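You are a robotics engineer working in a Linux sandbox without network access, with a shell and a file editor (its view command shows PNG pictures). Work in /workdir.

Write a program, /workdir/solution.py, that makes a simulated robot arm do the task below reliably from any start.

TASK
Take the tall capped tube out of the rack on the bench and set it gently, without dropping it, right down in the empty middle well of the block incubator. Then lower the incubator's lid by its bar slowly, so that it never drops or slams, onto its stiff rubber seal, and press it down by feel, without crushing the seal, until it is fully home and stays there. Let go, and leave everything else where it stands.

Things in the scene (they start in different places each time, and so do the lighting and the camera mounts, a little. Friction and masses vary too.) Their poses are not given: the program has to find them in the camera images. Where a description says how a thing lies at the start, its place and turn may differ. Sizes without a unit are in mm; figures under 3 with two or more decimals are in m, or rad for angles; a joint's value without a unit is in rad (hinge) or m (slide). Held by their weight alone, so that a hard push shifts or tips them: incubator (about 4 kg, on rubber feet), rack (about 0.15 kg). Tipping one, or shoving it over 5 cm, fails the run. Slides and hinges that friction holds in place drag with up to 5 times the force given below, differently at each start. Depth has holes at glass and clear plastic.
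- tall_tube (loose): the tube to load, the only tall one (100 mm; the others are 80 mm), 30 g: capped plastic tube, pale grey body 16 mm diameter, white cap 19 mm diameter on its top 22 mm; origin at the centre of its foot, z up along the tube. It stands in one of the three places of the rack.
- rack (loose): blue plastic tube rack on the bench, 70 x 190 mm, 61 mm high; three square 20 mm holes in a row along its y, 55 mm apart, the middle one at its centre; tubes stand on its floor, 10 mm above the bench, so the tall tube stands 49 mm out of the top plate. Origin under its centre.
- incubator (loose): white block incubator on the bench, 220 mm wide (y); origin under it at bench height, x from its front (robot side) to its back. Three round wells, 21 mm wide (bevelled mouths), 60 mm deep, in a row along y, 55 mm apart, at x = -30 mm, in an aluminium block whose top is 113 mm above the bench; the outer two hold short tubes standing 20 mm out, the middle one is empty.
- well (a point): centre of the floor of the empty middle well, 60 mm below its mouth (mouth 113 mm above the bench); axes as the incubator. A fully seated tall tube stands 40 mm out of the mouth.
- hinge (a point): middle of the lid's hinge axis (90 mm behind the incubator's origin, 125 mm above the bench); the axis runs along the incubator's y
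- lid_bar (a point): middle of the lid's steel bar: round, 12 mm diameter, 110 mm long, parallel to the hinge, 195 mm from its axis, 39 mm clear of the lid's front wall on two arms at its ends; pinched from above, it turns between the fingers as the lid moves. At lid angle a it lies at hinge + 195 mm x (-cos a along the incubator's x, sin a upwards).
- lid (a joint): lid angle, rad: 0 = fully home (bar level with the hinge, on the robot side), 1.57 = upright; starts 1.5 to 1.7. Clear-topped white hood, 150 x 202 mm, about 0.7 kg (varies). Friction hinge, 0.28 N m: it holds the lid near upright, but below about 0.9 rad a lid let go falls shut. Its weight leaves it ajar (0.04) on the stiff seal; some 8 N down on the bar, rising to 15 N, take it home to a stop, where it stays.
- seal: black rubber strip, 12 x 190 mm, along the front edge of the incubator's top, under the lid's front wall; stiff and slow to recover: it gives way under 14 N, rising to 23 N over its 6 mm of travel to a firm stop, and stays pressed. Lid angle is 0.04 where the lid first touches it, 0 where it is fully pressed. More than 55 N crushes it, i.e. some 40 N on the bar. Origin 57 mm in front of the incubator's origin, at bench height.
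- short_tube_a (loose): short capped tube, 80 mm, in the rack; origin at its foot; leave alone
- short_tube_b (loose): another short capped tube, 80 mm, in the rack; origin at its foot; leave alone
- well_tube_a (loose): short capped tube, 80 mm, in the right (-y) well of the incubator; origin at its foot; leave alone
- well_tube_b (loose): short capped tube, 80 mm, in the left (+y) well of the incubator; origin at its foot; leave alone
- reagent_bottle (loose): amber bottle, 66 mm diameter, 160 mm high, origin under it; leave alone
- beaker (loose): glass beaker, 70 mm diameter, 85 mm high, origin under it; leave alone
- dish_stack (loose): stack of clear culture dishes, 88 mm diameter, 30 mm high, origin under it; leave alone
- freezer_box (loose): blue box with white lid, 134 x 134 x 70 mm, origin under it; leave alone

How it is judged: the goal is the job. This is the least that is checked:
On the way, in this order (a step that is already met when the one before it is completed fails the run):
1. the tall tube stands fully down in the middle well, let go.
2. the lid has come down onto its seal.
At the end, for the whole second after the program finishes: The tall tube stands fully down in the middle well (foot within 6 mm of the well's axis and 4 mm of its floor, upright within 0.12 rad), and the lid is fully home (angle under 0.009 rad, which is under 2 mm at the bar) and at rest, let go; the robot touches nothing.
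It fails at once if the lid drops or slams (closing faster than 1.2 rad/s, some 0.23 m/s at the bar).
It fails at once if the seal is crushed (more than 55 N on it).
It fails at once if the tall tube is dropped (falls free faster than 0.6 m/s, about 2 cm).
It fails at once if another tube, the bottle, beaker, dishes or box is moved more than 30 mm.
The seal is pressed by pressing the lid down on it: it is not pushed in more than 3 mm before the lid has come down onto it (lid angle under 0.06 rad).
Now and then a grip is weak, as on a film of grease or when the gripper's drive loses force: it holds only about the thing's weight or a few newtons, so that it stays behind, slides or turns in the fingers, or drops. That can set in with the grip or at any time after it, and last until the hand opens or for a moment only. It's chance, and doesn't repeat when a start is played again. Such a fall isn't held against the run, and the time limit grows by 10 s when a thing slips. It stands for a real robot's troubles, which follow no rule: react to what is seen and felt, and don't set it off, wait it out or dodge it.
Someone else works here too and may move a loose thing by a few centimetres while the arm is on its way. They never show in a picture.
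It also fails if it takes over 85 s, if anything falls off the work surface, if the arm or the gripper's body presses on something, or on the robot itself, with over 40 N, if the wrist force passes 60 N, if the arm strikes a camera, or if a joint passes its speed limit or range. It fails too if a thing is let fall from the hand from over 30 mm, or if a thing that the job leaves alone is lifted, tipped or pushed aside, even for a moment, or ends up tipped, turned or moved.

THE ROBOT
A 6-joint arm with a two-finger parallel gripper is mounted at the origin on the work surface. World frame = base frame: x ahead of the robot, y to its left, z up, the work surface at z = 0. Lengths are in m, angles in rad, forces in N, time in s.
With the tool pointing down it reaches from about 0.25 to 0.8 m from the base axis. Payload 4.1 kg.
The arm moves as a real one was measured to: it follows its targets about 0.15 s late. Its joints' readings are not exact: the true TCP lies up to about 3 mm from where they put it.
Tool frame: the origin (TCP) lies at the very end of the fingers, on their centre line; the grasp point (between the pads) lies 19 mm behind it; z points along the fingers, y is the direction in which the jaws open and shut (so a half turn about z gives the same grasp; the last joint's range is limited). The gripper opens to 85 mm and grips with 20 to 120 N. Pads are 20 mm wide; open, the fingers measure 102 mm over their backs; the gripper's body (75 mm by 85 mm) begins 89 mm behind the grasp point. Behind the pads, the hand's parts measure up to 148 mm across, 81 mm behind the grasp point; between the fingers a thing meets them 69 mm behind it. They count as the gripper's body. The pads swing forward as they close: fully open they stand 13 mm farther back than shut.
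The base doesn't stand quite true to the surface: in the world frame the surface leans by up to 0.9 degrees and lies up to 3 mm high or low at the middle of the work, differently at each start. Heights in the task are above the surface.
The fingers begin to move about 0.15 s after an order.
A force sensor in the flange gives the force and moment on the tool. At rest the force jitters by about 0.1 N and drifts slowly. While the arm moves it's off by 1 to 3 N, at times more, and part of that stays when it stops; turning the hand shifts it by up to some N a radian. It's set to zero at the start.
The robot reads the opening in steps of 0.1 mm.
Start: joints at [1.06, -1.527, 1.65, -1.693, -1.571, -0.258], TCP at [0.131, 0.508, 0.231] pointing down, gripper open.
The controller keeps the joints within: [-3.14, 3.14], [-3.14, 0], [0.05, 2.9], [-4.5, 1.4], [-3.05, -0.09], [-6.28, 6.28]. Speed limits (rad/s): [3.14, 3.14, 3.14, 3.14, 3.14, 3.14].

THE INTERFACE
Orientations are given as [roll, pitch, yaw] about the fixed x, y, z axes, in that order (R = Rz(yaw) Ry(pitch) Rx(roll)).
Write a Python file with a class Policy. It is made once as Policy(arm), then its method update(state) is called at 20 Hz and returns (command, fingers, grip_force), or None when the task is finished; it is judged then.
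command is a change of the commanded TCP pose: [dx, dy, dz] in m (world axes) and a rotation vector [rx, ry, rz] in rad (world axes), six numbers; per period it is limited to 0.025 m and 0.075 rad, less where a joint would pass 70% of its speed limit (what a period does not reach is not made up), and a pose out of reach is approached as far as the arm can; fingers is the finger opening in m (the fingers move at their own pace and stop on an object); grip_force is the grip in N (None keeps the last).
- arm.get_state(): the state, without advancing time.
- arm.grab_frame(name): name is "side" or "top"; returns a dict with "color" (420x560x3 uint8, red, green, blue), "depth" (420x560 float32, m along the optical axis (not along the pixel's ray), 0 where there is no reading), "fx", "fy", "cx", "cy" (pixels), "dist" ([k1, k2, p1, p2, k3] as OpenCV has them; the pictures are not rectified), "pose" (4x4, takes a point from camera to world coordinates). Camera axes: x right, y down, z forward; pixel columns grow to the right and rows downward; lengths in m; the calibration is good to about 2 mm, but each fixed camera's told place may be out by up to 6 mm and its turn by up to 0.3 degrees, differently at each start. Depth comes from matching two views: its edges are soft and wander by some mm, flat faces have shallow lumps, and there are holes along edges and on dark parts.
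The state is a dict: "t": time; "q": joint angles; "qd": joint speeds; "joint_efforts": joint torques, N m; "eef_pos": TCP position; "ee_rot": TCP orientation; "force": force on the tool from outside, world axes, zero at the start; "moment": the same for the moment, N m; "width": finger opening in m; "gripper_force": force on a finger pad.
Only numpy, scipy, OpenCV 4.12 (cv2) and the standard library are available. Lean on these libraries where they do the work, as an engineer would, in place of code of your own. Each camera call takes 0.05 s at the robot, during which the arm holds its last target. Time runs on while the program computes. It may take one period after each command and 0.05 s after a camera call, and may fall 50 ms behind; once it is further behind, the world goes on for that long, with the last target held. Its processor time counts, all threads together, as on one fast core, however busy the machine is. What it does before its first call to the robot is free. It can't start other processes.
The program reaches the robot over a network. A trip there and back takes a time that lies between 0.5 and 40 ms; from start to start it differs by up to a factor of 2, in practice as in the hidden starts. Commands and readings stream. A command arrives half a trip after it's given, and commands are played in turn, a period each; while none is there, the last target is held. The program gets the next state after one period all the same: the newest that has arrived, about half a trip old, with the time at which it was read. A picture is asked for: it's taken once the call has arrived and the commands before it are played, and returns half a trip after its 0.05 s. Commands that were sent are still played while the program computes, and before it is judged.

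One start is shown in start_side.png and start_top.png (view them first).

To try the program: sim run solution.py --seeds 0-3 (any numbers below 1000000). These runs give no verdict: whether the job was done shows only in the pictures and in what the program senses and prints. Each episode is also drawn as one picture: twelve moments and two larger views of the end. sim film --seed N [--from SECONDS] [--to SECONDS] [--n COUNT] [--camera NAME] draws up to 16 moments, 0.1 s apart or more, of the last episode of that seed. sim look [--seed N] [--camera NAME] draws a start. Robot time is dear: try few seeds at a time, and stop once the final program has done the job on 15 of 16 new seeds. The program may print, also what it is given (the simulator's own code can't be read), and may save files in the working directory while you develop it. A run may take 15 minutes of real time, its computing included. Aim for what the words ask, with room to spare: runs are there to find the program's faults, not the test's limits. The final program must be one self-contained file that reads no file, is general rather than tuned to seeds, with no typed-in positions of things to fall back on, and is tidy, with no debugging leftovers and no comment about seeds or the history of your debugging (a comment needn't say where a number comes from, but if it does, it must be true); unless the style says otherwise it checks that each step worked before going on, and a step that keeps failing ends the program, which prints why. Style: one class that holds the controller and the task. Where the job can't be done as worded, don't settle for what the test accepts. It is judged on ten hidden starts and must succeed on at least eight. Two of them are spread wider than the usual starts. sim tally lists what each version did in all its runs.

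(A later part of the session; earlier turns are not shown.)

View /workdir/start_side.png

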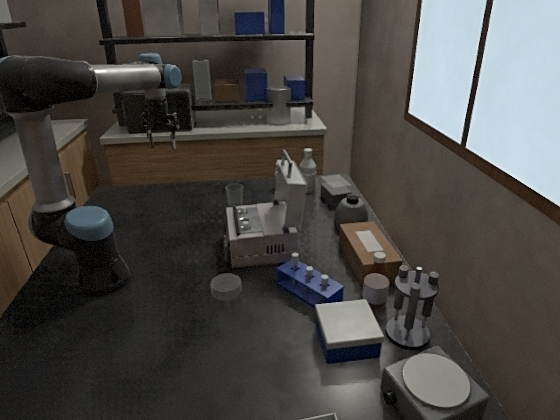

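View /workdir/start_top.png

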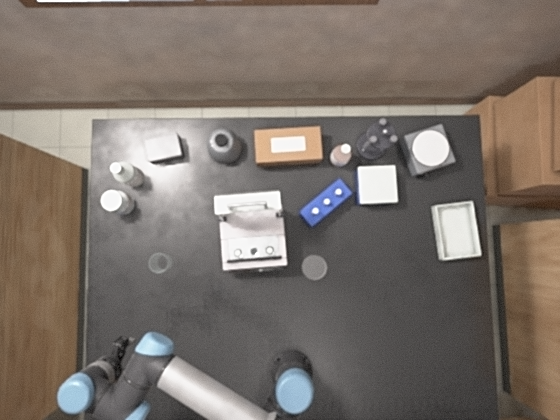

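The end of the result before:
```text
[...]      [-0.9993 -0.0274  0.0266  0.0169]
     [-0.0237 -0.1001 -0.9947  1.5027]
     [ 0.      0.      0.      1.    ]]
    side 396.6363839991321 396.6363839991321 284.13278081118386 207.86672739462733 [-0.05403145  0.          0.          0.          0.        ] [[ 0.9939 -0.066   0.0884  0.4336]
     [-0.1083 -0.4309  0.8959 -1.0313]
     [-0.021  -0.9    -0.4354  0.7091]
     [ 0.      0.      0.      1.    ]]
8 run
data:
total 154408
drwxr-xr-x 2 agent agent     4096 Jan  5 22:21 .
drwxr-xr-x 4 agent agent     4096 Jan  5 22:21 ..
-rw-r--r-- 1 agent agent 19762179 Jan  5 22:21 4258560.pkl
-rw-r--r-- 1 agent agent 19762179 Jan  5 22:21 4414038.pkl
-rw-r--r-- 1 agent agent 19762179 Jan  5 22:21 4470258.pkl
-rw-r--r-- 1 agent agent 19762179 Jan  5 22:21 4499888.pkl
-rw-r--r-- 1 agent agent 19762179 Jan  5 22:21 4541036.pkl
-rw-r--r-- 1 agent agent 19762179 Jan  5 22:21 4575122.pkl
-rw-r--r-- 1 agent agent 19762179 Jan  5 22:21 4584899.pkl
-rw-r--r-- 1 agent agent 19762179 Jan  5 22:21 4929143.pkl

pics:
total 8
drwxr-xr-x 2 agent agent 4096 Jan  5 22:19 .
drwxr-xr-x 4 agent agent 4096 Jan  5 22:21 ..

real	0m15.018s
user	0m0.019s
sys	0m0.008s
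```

```bash
cd /workdir/data; i=0; for k in 4575122 4584899 4470258 4414038 4541036 4499888 4929143 4258560; do mv $k.pkl s$i.pkl; i=$((i+1)); done; cd ..
python3 -c "import matplotlib; print(matplotlib.__version__)"
cat > v1.py <<'E'
import pickle,numpy as np,cv2
T=[];S=[]
for i in range(8):
    fr,st=pickle.load(open(f'data/s{i}.pkl','rb'))
    T.append(fr['top'][0]['color'][80:380,60:520]);S.append(fr['side'][0]['color'][100:400,60:520])
for n,L in(('t',T),('s',S)):
    cv2.imwrite(f'pics/{n}.png',np.vstack([np.hstack(L[:4]),np.hstack(L[4:])])[...,::-1])
fr,st=pickle.load(open(f'data/s0.pkl','rb'))
rows=[]
for n,(y,x) in(('top',(165,200)),('side',(145,200))):
    F=fr[n]
    c=np.mean([f['color'] for f in F],0).astype(np.uint8)
    D=np.array([f['depth'] for f in F]); 
    print(n,np.median(D.std(0)[y:y+120,x:x+160]), np.median(np.std([f['color'] for f in F],0)))
    f=F[0];v,u=np.mgrid[:420,:560]
    xy=cv2.undistortPoints(np.stack([u,v],-1).reshape(-1,1,2).astype(float),np.array([[f['fx'],0,f['cx']],[0,f['fy'],f['cy']],[0,0,1]]),np.array(f['dist'])).reshape(420,560,2)
    ims=[c]
    for d in (D[0],D.sum(0)/np.maximum(1,(D>0).sum(0))):
        P=np.dstack([xy*d[...,None],d])@f['pose'][:3,:3].T+f['pose'][:3,3]
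        z=cv2.applyColorMap(np.clip((P[...,2]+.01)/.2*255,0,255).astype(np.uint8),cv2.COLORMAP_TURBO)[...,::-1].copy();z[d==0]=0
        ims.append(z)
    rows.append(np.hstack([cv2.resize(a[y:y+(120 if n=='top' else 170),x:x+160],None,fx=4,fy=4,interpolation=cv2.INTER_NEAREST) for a in ims]))
cv2.imwrite('pics/z.png',np.vstack(rows)[...,::-1])
E
python3 v1.py
```

View /workdir/pics/t.png

View /workdir/pics/s.png

View /workdir/pics/z.png

```text
top 0.0030437144 2.4776781245530843
side 0.003915966 1.1547005383792515
Traceback (most recent call last):
  File "<string>", line 1, in <module>
    import matplotlib; print(matplotlib.__version__)
    ^^^^^^^^^^^^^^^^^
ModuleNotFoundError: No module named 'matplotlib'
```

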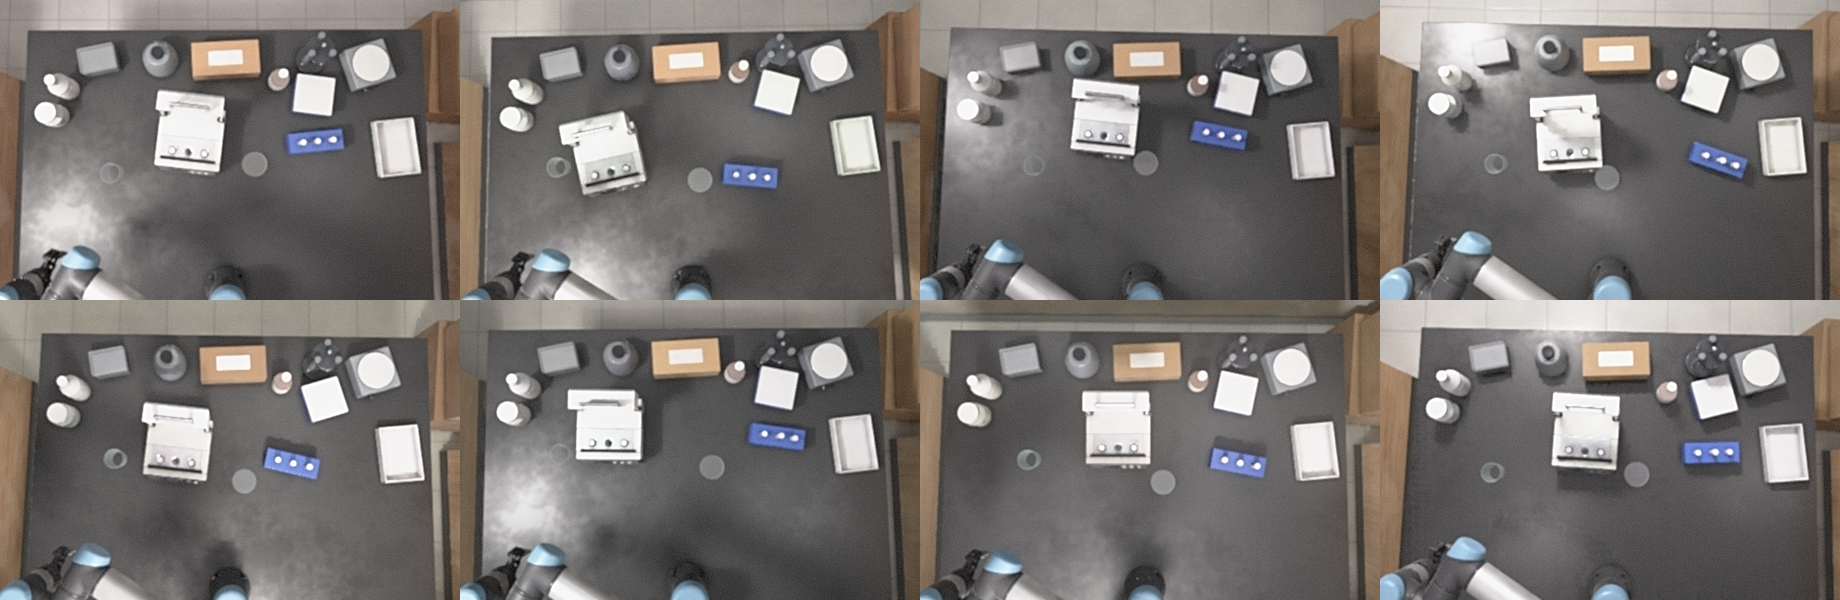

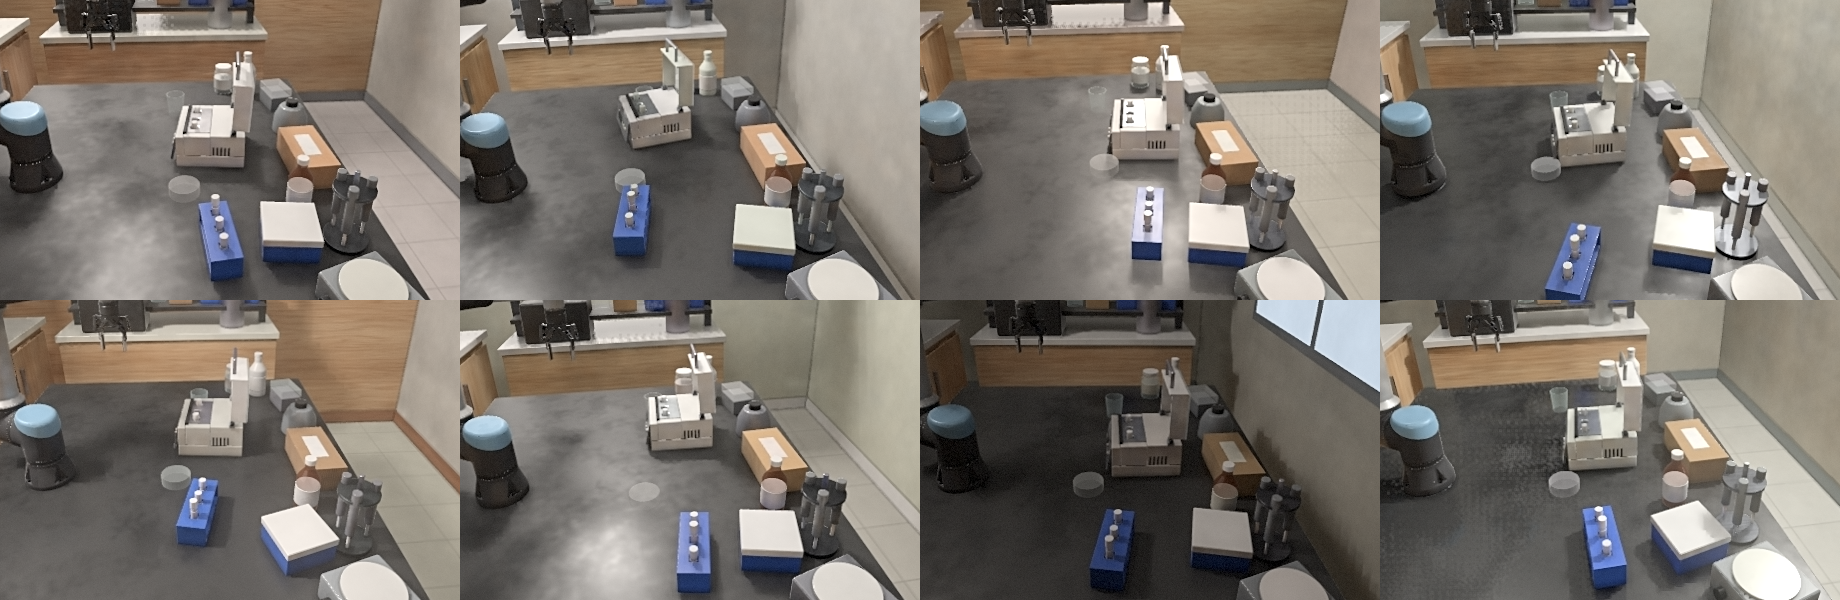

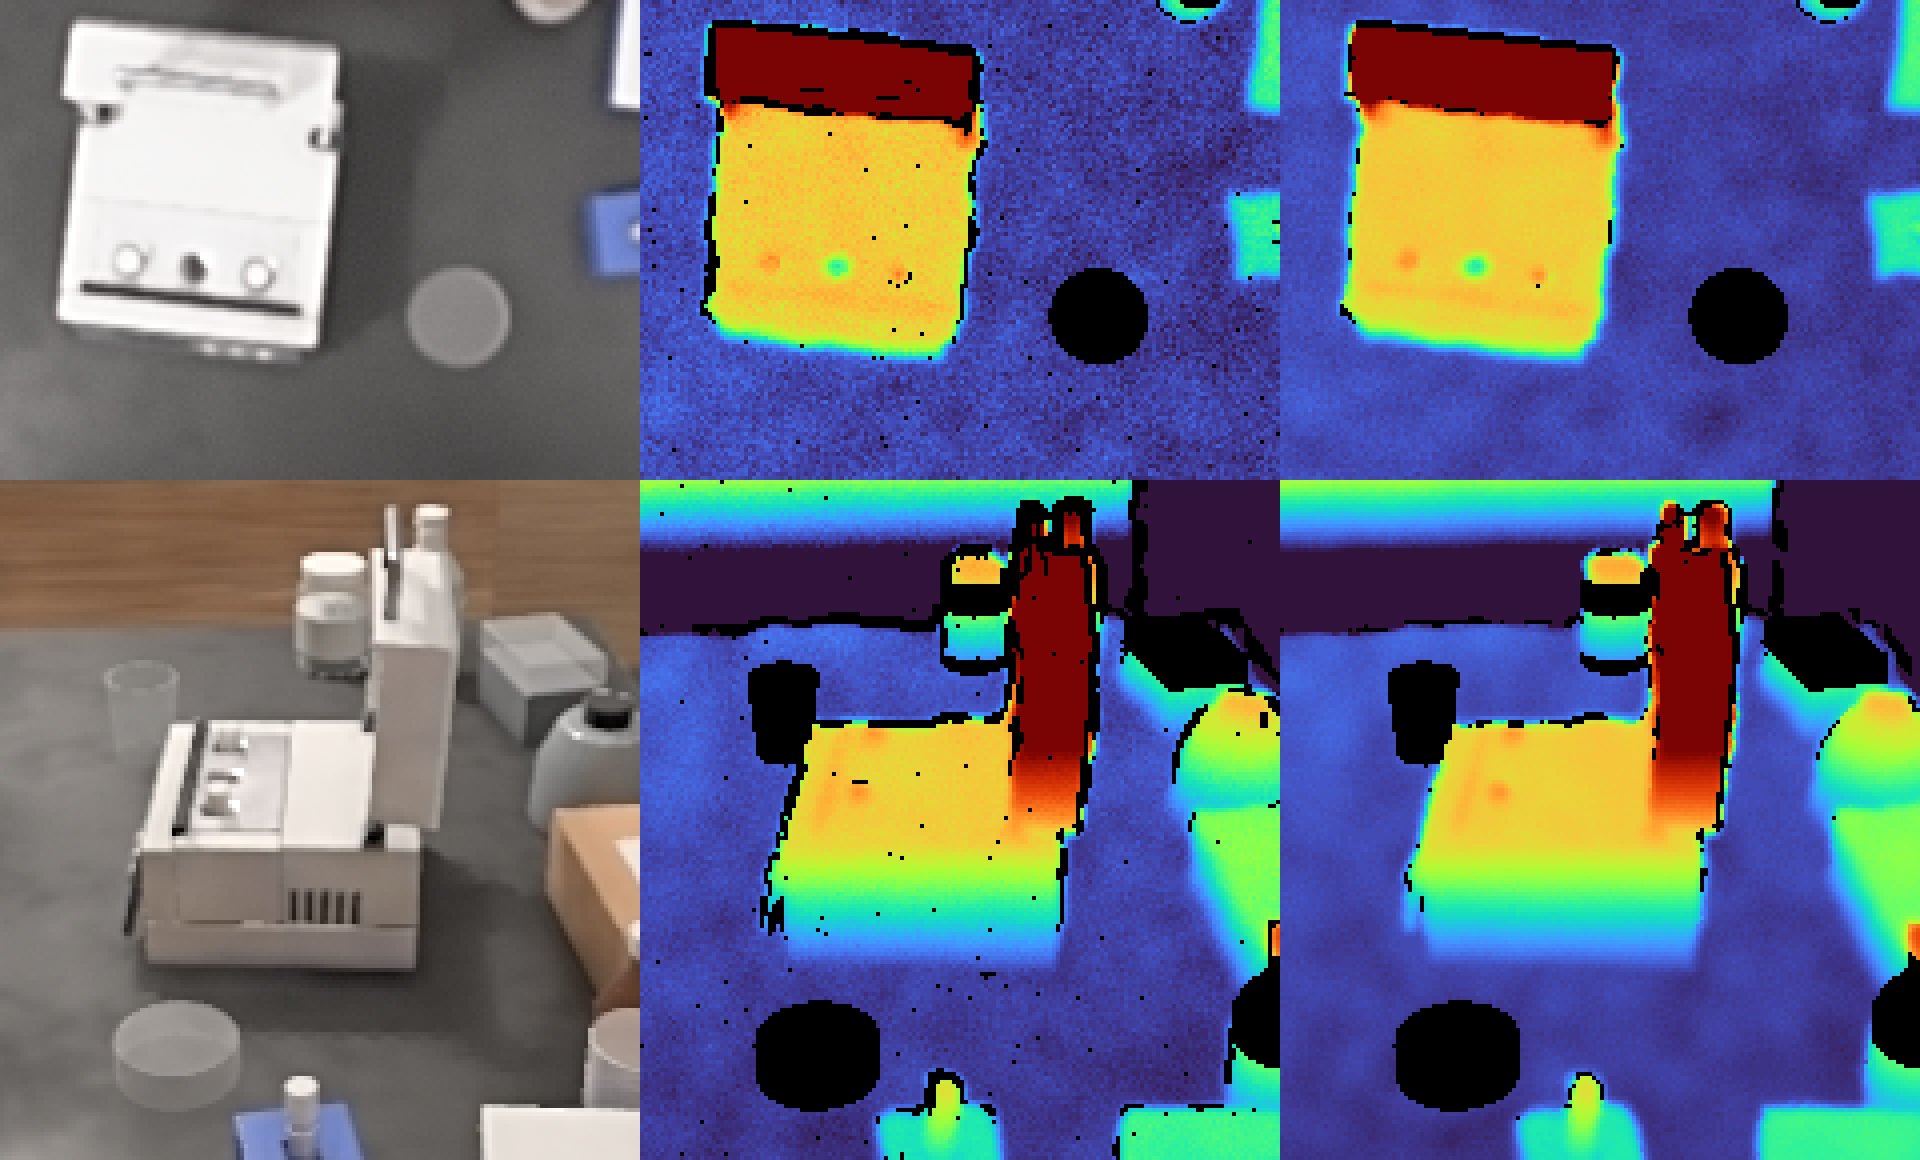

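```bash
cd /workdir; cat > u.py <<'E'
import pickle,numpy as np,cv2
def cloud(F):
    f=F[0];v,u=np.mgrid[:420,:560]
    xy=cv2.undistortPoints(np.stack([u,v],-1).reshape(-1,1,2).astype(float),np.array([[f['fx'],0,f['cx']],[0,f['fy'],f['cy']],[0,0,1]]),np.array(f['dist'])).reshape(420,560,2)
    D=np.array([f['depth'] for f in F]); d=D.sum(0)/np.maximum(1,(D>0).sum(0))
    P=np.dstack([xy*d[...,None],d])@f['pose'][:3,:3].T+f['pose'][:3,3];P[d==0]=np.nan
    return np.mean([f['color'] for f in F],0),P
def cm(z,a,b):
    o=cv2.applyColorMap(np.clip(np.nan_to_num((z-a)/(b-a))*255,0,255).astype(np.uint8),cv2.COLORMAP_TURBO)[...,::-1].copy();o[np.isnan(z)]=0;return o
def crop(a,u,v,w,h,k):
    return cv2.resize(cv2.getRectSubPix(a.astype(np.uint8),(w,h),(int(u)+.5,int(v)+.5)),None,fx=k,fy=k,interpolation=cv2.INTER_NEAREST)
E
cat > v2.py <<'E'
from u import *
np.set_printoptions(precision=4,suppress=True)
rows=[];pl=[]
for i in range(8):
    fr,st=pickle.load(open(f'data/s{i}.pkl','rb'))
    for n in ('side','top'):
        c,P=cloud(fr[n])
        m=(P[...,0]>.15)&(P[...,0]<.8)&(abs(P[...,1])<.55)&(abs(P[...,2])<.03)
        A=np.dstack([P[...,0]-.5,P[...,1],np.ones((420,560))])
        for t in(.01,.005,.005):
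            p=np.linalg.lstsq(A[m],P[m][:,2],rcond=None)[0];h=P[...,2]-A@p;m2=m;m=m&(abs(h)<t)
        w=(P[...,0]>.3)&(P[...,0]<.68)&(P[...,1]>-.1)&(P[...,1]<.35)
        print(i,n,p,h[m].std(),np.median(h[w&(abs(h-.113)<.01)]),np.median(h[w&(abs(h-.275)<.015)]))
    pl.append(cm(h,-.006,.006)[100:400,80:500])
    v,u=np.argwhere(w&(h>.1)).mean(0)
    b=(c[...,2]>c[...,0]+40)&(abs(h-.06)<.01); v2,u2=np.median(np.argwhere(b),0); print(np.median(h[b]),np.median(c[b],0))
    rows.append(np.vstack([crop(c,u,v,96,96,5),crop(cm(h,.24,.33),u,v-25,96,46,5),crop(c,u2,v2,68,40,7)[:,:476].repeat([5]+[1]*475,1),crop(cm(h,.05,.12),u2,v2,96,40,5)]))
cv2.imwrite('pics/a.png',np.hstack(rows[:4])[...,::-1]);cv2.imwrite('pics/b.png',np.hstack(rows[4:])[...,::-1])
cv2.imwrite('pics/c.png',np.vstack([np.hstack(pl[:4]),np.hstack(pl[4:])])[...,::-1])
for nm,d,a in(('5e',[.1625,0,0,.1333,.0997,.0996],[0,-.425,-.3922,0,0,0]),('mj',[.163,0,0,.134,.1,.1],[0,-.425,-.392,0,0,0])):
    T=np.diag([-1.,-1,1,1])
    for q,dd,aa,al in zip(st['q'],d,a,[np.pi/2,0,0,np.pi/2,-np.pi/2,0]):
        c,s,ca,sa=np.cos(q),np.sin(q),np.cos(al),np.sin(al)
        T=T@np.array([[c,-s*ca,s*sa,aa*c],[s,c*ca,-c*sa,aa*s],[0,sa,ca,dd],[0,0,0,1]])
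    print(nm,T,st['eef_pos'])
E
python3 v2.py
```

View /workdir/pics/a.png

View /workdir/pics/b.png

View /workdir/pics/c.png

```text
0 side [-0.004   0.0122  0.0024] 0.0015248980266592933 0.11280314007342748 0.2748073726687023
0 top [-0.0004  0.0092  0.0036] 0.0019712990747149054 0.11277565114165283 0.273849470893635
0.05972556280064441 [111.8333 130.1667 194.1667]
1 side [-0.0145  0.0004 -0.0021] 0.0015285195784574108 0.11315396908579087 0.27275413678366534
1 top [-0.0137  0.0045  0.0037] 0.0020716156686127287 0.11251153241850213 0.27379119949861963
0.05922060438023828 [102.     121.8333 182.75  ]
2 side [ 0.0088  0.013  -0.0008] 0.0015791810324780457 0.11303520930243592 0.2766754019227581
2 top [ 0.0059  0.0112 -0.0023] 0.002085102134900449 0.1122823355886183 0.2768068420306763
0.06183683980087938 [ 85.1667 101.75   162.6667]
3 side [ 0.0155  0.0004 -0.0094] 0.0015219392630409477 0.11360756235506027 0.27324018734779143
3 top [ 0.0148  0.0011 -0.0048] 0.0020892752172943763 0.11323041876942949 0.2738694589131234
0.06084760627248893 [100.5    118.8333 178.4167]
4 side [-0.0114  0.0019  0.004 ] 0.001585597815043437 0.11355009329896981 0.27350090513776537
4 top [-0.0114 -0.003  -0.0008] 0.0020664286460326605 0.11288746252926082 0.2738891583039225
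0.06015465017834833 [125.25   149.1667 218.3333]
5 side [0.0013 0.0167 0.0031] 0.0016750145759800116 0.11302407556497812 0.27349511809636823
5 top [ 0.0006  0.0137 -0.0029] 0.0020430256726159538 0.11275513139033208 0.27561750061540125
0.059817814239091105 [ 95.8333 116.3333 181.8333]
6 side [-0.0073  0.0031  0.0017] 0.001583929580113411 0.11384038769324512 0.2755814186927813
6 top [-0.0096 -0.0022  0.0033] 0.0020427258278208666 0.11294637328526287 0.27469787865768014
0.05966926551949086 [125.8333 142.3333 208.    ]
7 side [0.0071 0.0136 0.0033] 0.0015413866435196155 0.11211743880104845 0.27541643065411847
7 top [0.0101 0.0113 0.    ] 0.0020245420385519354 0.11315051245431129 0.2730959145964556
0.05988608409611565 [106.5    129.     205.8333]
5e [[ 0.9682 -0.2501 -0.      0.1319]
 [-0.2501 -0.9682 -0.0001  0.5079]
 [-0.      0.0001 -1.      0.4396]
 [ 0.      0.      0.      1.    ]] [0.1313 0.5083 0.2312]
mj [[ 0.9682 -0.2501 -0.      0.1313]
 [-0.2501 -0.9682 -0.0001  0.5083]
 [-0.      0.0001 -1.      0.4397]
 [ 0.      0.      0.      1.    ]] [0.1313 0.5083 0.2312]
```

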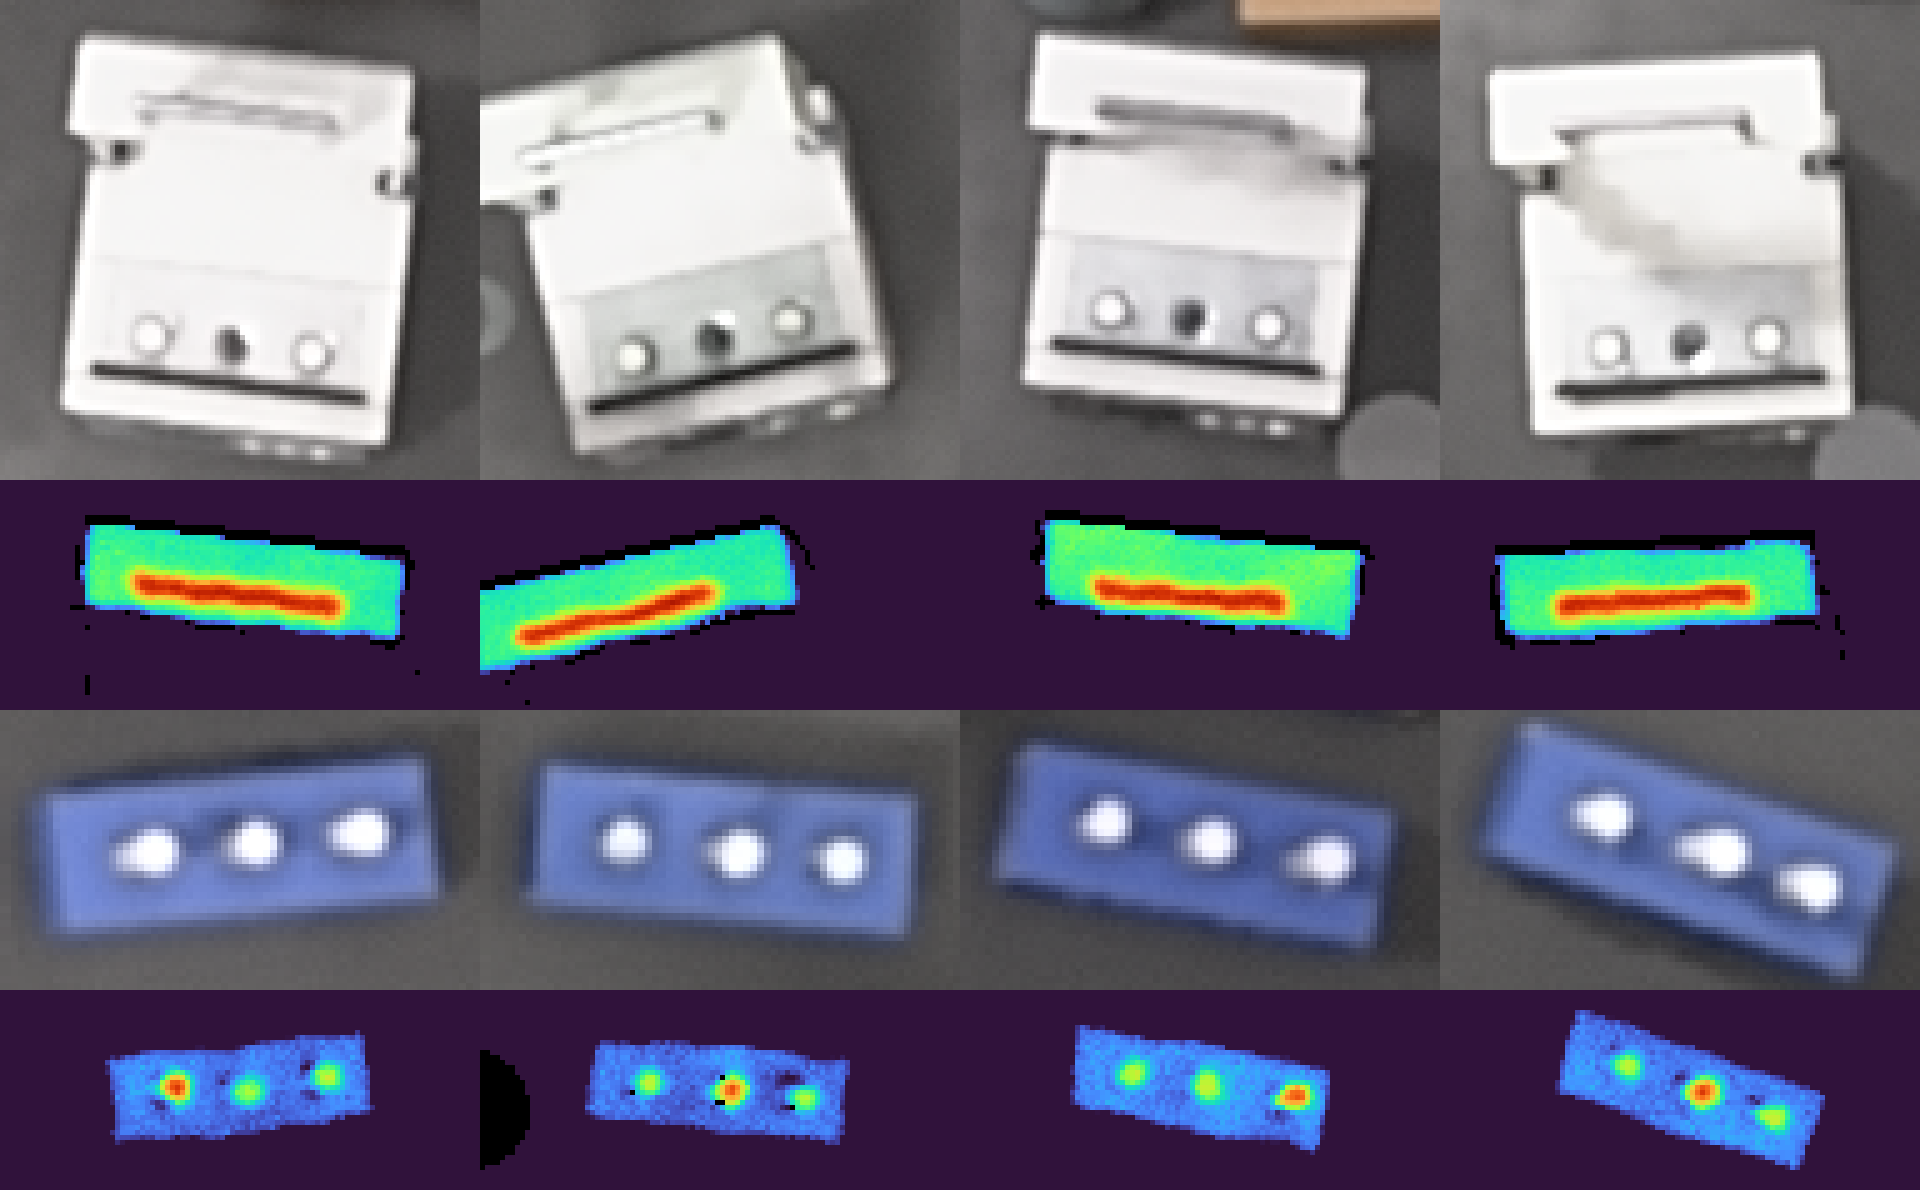

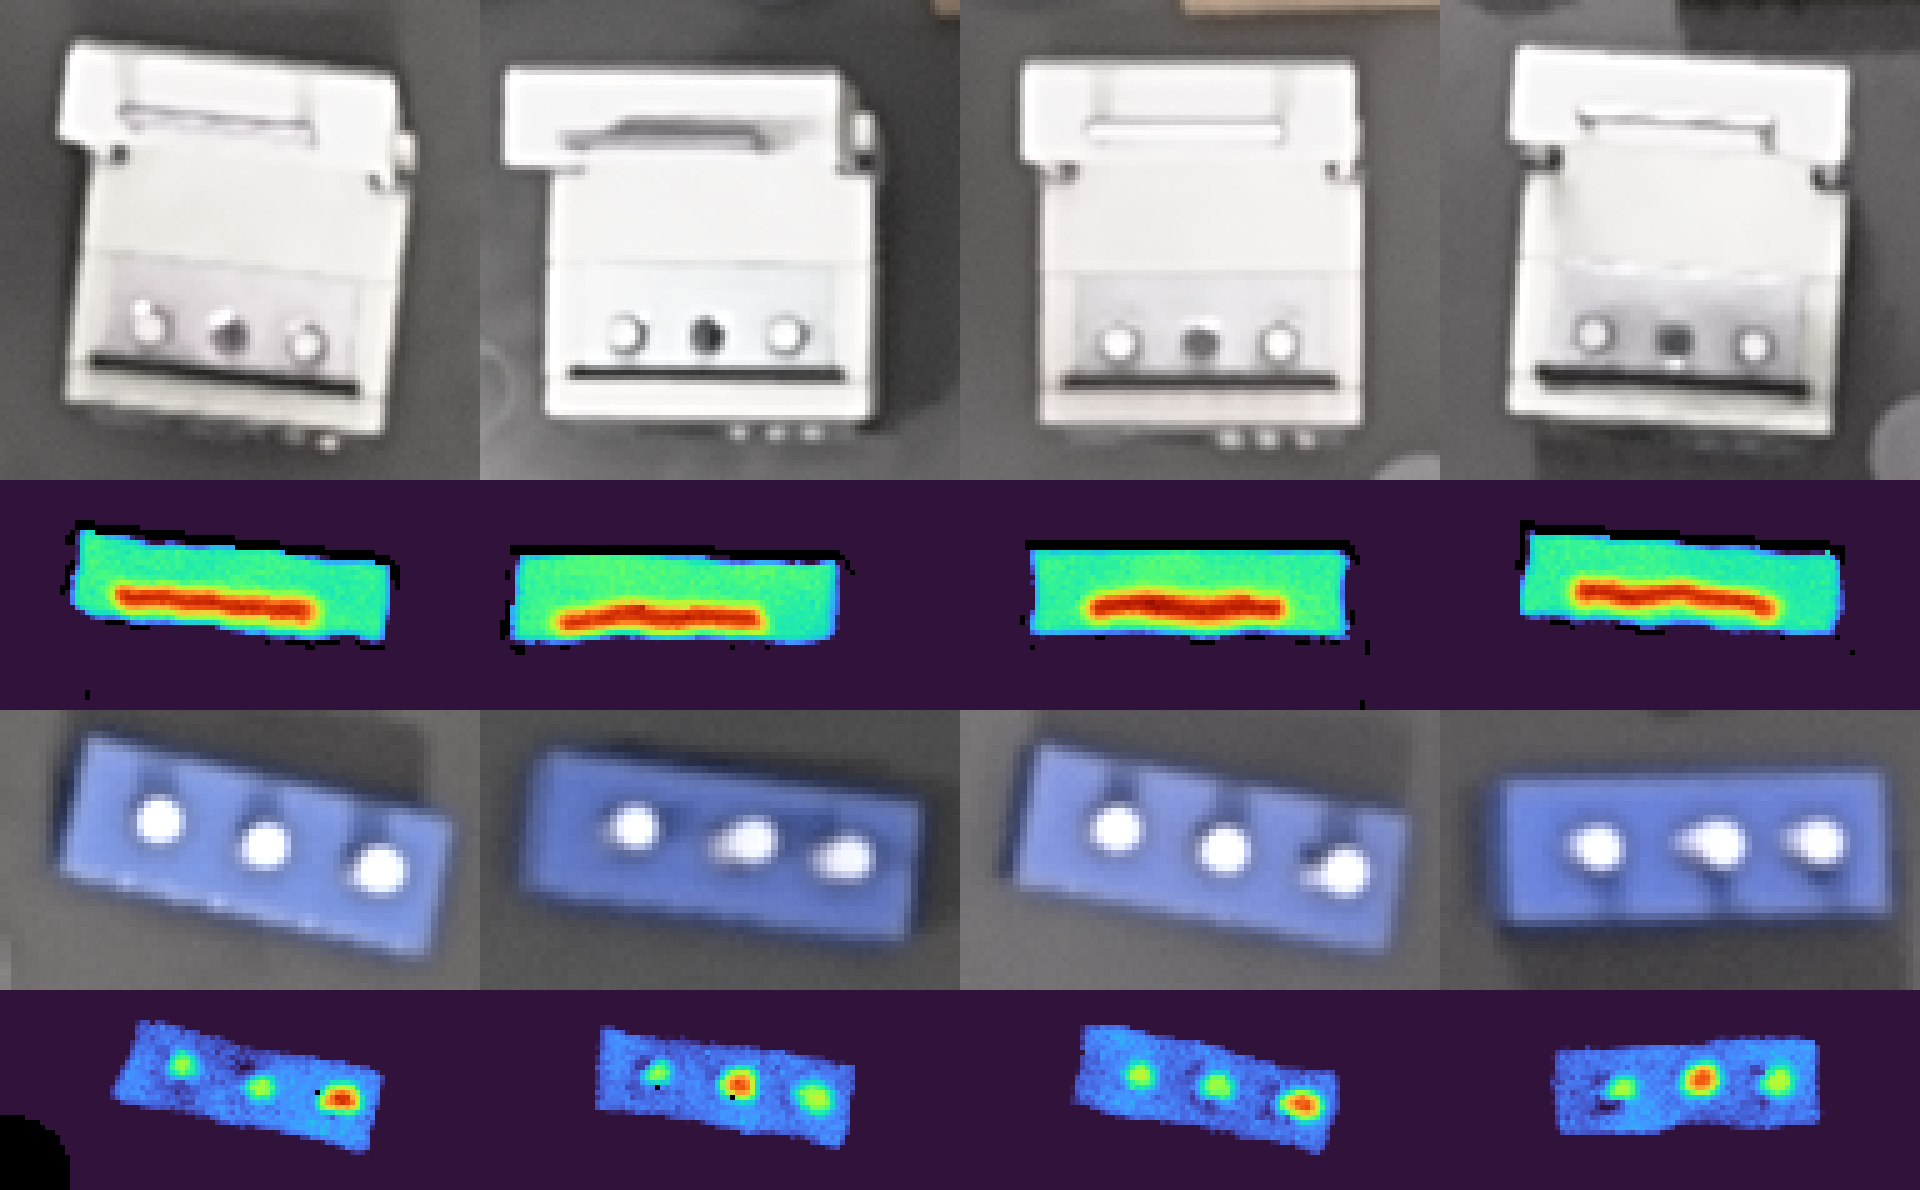

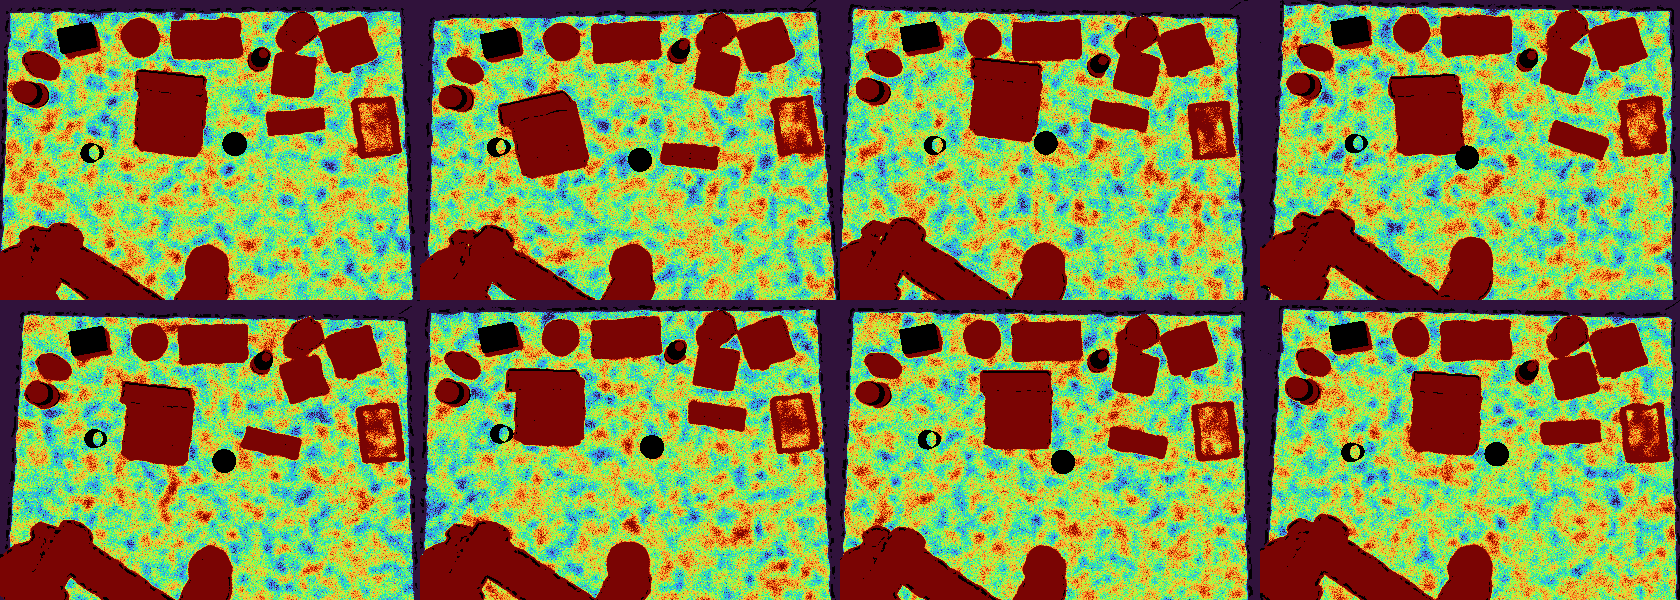

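```bash
cd /workdir; cat > grab2.py <<'E'
import numpy as np, pickle
from scipy.spatial.transform import Rotation as Rot
class Policy:
    def __init__(s, arm):
        s.arm=arm; s.g=None
    def update(s, st):
        s.st=st
        if s.g is None:
            s.p=st['eef_pos'].copy(); s.R=Rot.from_euler('xyz',st['ee_rot']); s.g=s.run(); s.w=.085
        return next(s.g,None)
    def move(s,p,R):
        p0,R0=s.p.copy(),s.R; d=np.array(p)-p0; rv=(R*R0.inv()).as_rotvec()
        n=int(max(np.linalg.norm(d)/.25,np.linalg.norm(rv)/.8,.6)*20); last=0
        for i in range(1,n+1):
            k=.5-.5*np.cos(np.pi*i/n)
            yield np.r_[d,rv]*(k-last),s.w,40
            last=k
        s.p,s.R=np.array(p),R
        for i in range(12):
            yield np.zeros(6),s.w,40
            if i%2: print(i,np.round((s.st['eef_pos']-s.p)*1e3,2),np.round(s.st['force'],2))
    def run(s):
        out=[]
        for p,yaw,w,t in (((.33,.2,.22),90,.05,0),((.42,-.12,.15),90,.05,0),((.46,-.35,.16),0,0.0,0)):
            s.w=w
            yield from s.move(p,Rot.from_euler('xyz',[180,0,yaw],degrees=True))
            out.append(({n:[s.arm.grab_frame(n) for i in range(3)] for n in ('top','side')},s.st))
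        pickle.dump(out,open('/workdir/data/w%d.pkl'%(out[0][0]['top'][0]['pose'][0,3]*1e7),'wb'))
E
sim run grab2.py --seeds 5-6
cat > v3.py <<'E'
from u import *
import glob
def proj(f,p):
    q=(np.array(p)-f['pose'][:3,3])@f['pose'][:3,:3];return f['fx']*q[0]/q[2]+f['cx'],f['fy']*q[1]/q[2]+f['cy']
rows=[]
for g in sorted(glob.glob('data/w*.pkl')):
    for fr,st in pickle.load(open(g,'rb')):
        c,P=cloud(fr['top']);u,v=proj(fr['top'][0],st['eef_pos']+[0,0,.33])
        c2,P2=cloud(fr['side']);u2,v2=proj(fr['side'][0],st['eef_pos']+[0,0,.19])
        rows.append(np.vstack([crop(c,u,v,80,80,4),crop(cm(P[...,2]-st['eef_pos'][2],.32,.39),u,v,80,80,4),crop(c2,u2,v2,107,200,3)[:,:320]]))
cv2.imwrite('pics/a.png',np.hstack(rows)[...,::-1])
E
python3 v3.py
```

View /workdir/pics/a.png

```text
seed 5: ran (9.21 s)
  peaks (forces smoothed over 0.04 s; joint_speed as a share of its limit): {'wrist_N': 1.06, 'joint_speed': 0.39}
  printed:
    1 [-2.55  4.26  0.13] [-0.05 -1.25 -0.3 ]
    3 [-0.69  1.16  0.01] [-0.3  -0.15 -0.22]
    5 [-0.16  0.3  -0.  ] [-0.56 -0.1   0.2 ]
    7 [-0.04  0.08 -0.01] [-0.69 -0.04  0.06]
    9 [0.   0.02 0.01] [-0.81 -0.28 -0.32]
    11 [ 0.01 -0.01 -0.01] [-0.96 -0.04 -0.1 ]
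    1 [-1.37  5.08  1.01] [-0.62 -1.01  0.16]
    3 [-0.41  1.39  0.27] [ 0.05 -0.74  0.75]
    5 [-0.13  0.36  0.03] [-0.6  -0.3  -0.18]
    7 [-0.01  0.09  0.01] [-0.4  -0.13  0.1 ]
    9 [-0.    0.01  0.  ] [-0.42 -0.03  0.34]
    11 [ 0.01 -0.    0.01] [-0.6  -0.27  0.04]
    1 [-0.33  1.73 -0.13] [ 3.19 -0.64 -0.49]
    3 [-0.08  0.45 -0.06] [ 3.11 -0.7  -0.22]
    5 [-0.03  0.12 -0.05] [ 2.98 -0.95 -0.31]
    7 [ 0.    0.04 -0.01] [ 2.91 -0.72 -0.3 ]
    9 [ 0.01  0.01 -0.  ] [ 2.82 -0.9  -0.32]
    11 [ 0.    0.   -0.02] [ 2.84 -1.09 -0.13]
seed 6: ran (9.11 s)
  peaks (forces smoothed over 0.04 s; joint_speed as a share of its limit): {'wrist_N': 1.09, 'joint_speed': 0.39}
  printed:
    1 [-2.32  3.85  0.11] [-0.53 -0.44  0.23]
    3 [-0.62  1.05  0.03] [-1.29  0.1  -0.02]
    5 [-0.17  0.28 -0.  ] [-1.24  0.6  -0.19]
    7 [-0.05  0.08  0.  ] [-1.47  0.4  -0.4 ]
    9 [-0.02  0.03  0.  ] [-1.63  0.6  -0.38]
    11 [-0.01  0.01 -0.  ] [-1.31  0.32 -0.29]
    1 [-1.26  4.59  0.9 ] [-1.14  0.32 -0.34]
    3 [-0.38  1.27  0.23] [-1.26  0.68 -0.23]
    5 [-0.12  0.34  0.03] [-1.04  0.45  0.51]
    7 [-0.04  0.09  0.01] [-1.38  0.71  0.35]
    9 [-0.01  0.04 -0.01] [-1.39  0.71  0.19]
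    11 [-0.02  0.01 -0.01] [-1.04  0.52  0.07]
    1 [-0.3   1.58 -0.13] [ 2.13 -4.04  0.12]
    3 [-0.09  0.41 -0.05] [ 2.21 -3.76  0.09]
    5 [-0.04  0.12 -0.03] [ 1.85 -3.81  0.05]
    7 [-0.02  0.04 -0.02] [ 2.15 -3.78  0.05]
    9 [-0.02  0.02 -0.02] [ 2.03 -4.04  0.32]
    11 [-0.01  0.01 -0.01] [ 2.12 -3.82  0.22]
seed 5 drawn, picture: /workdir/pics/film_10_5.png
seed 6 drawn, picture: /workdir/pics/film_10_6.png
2 run
```

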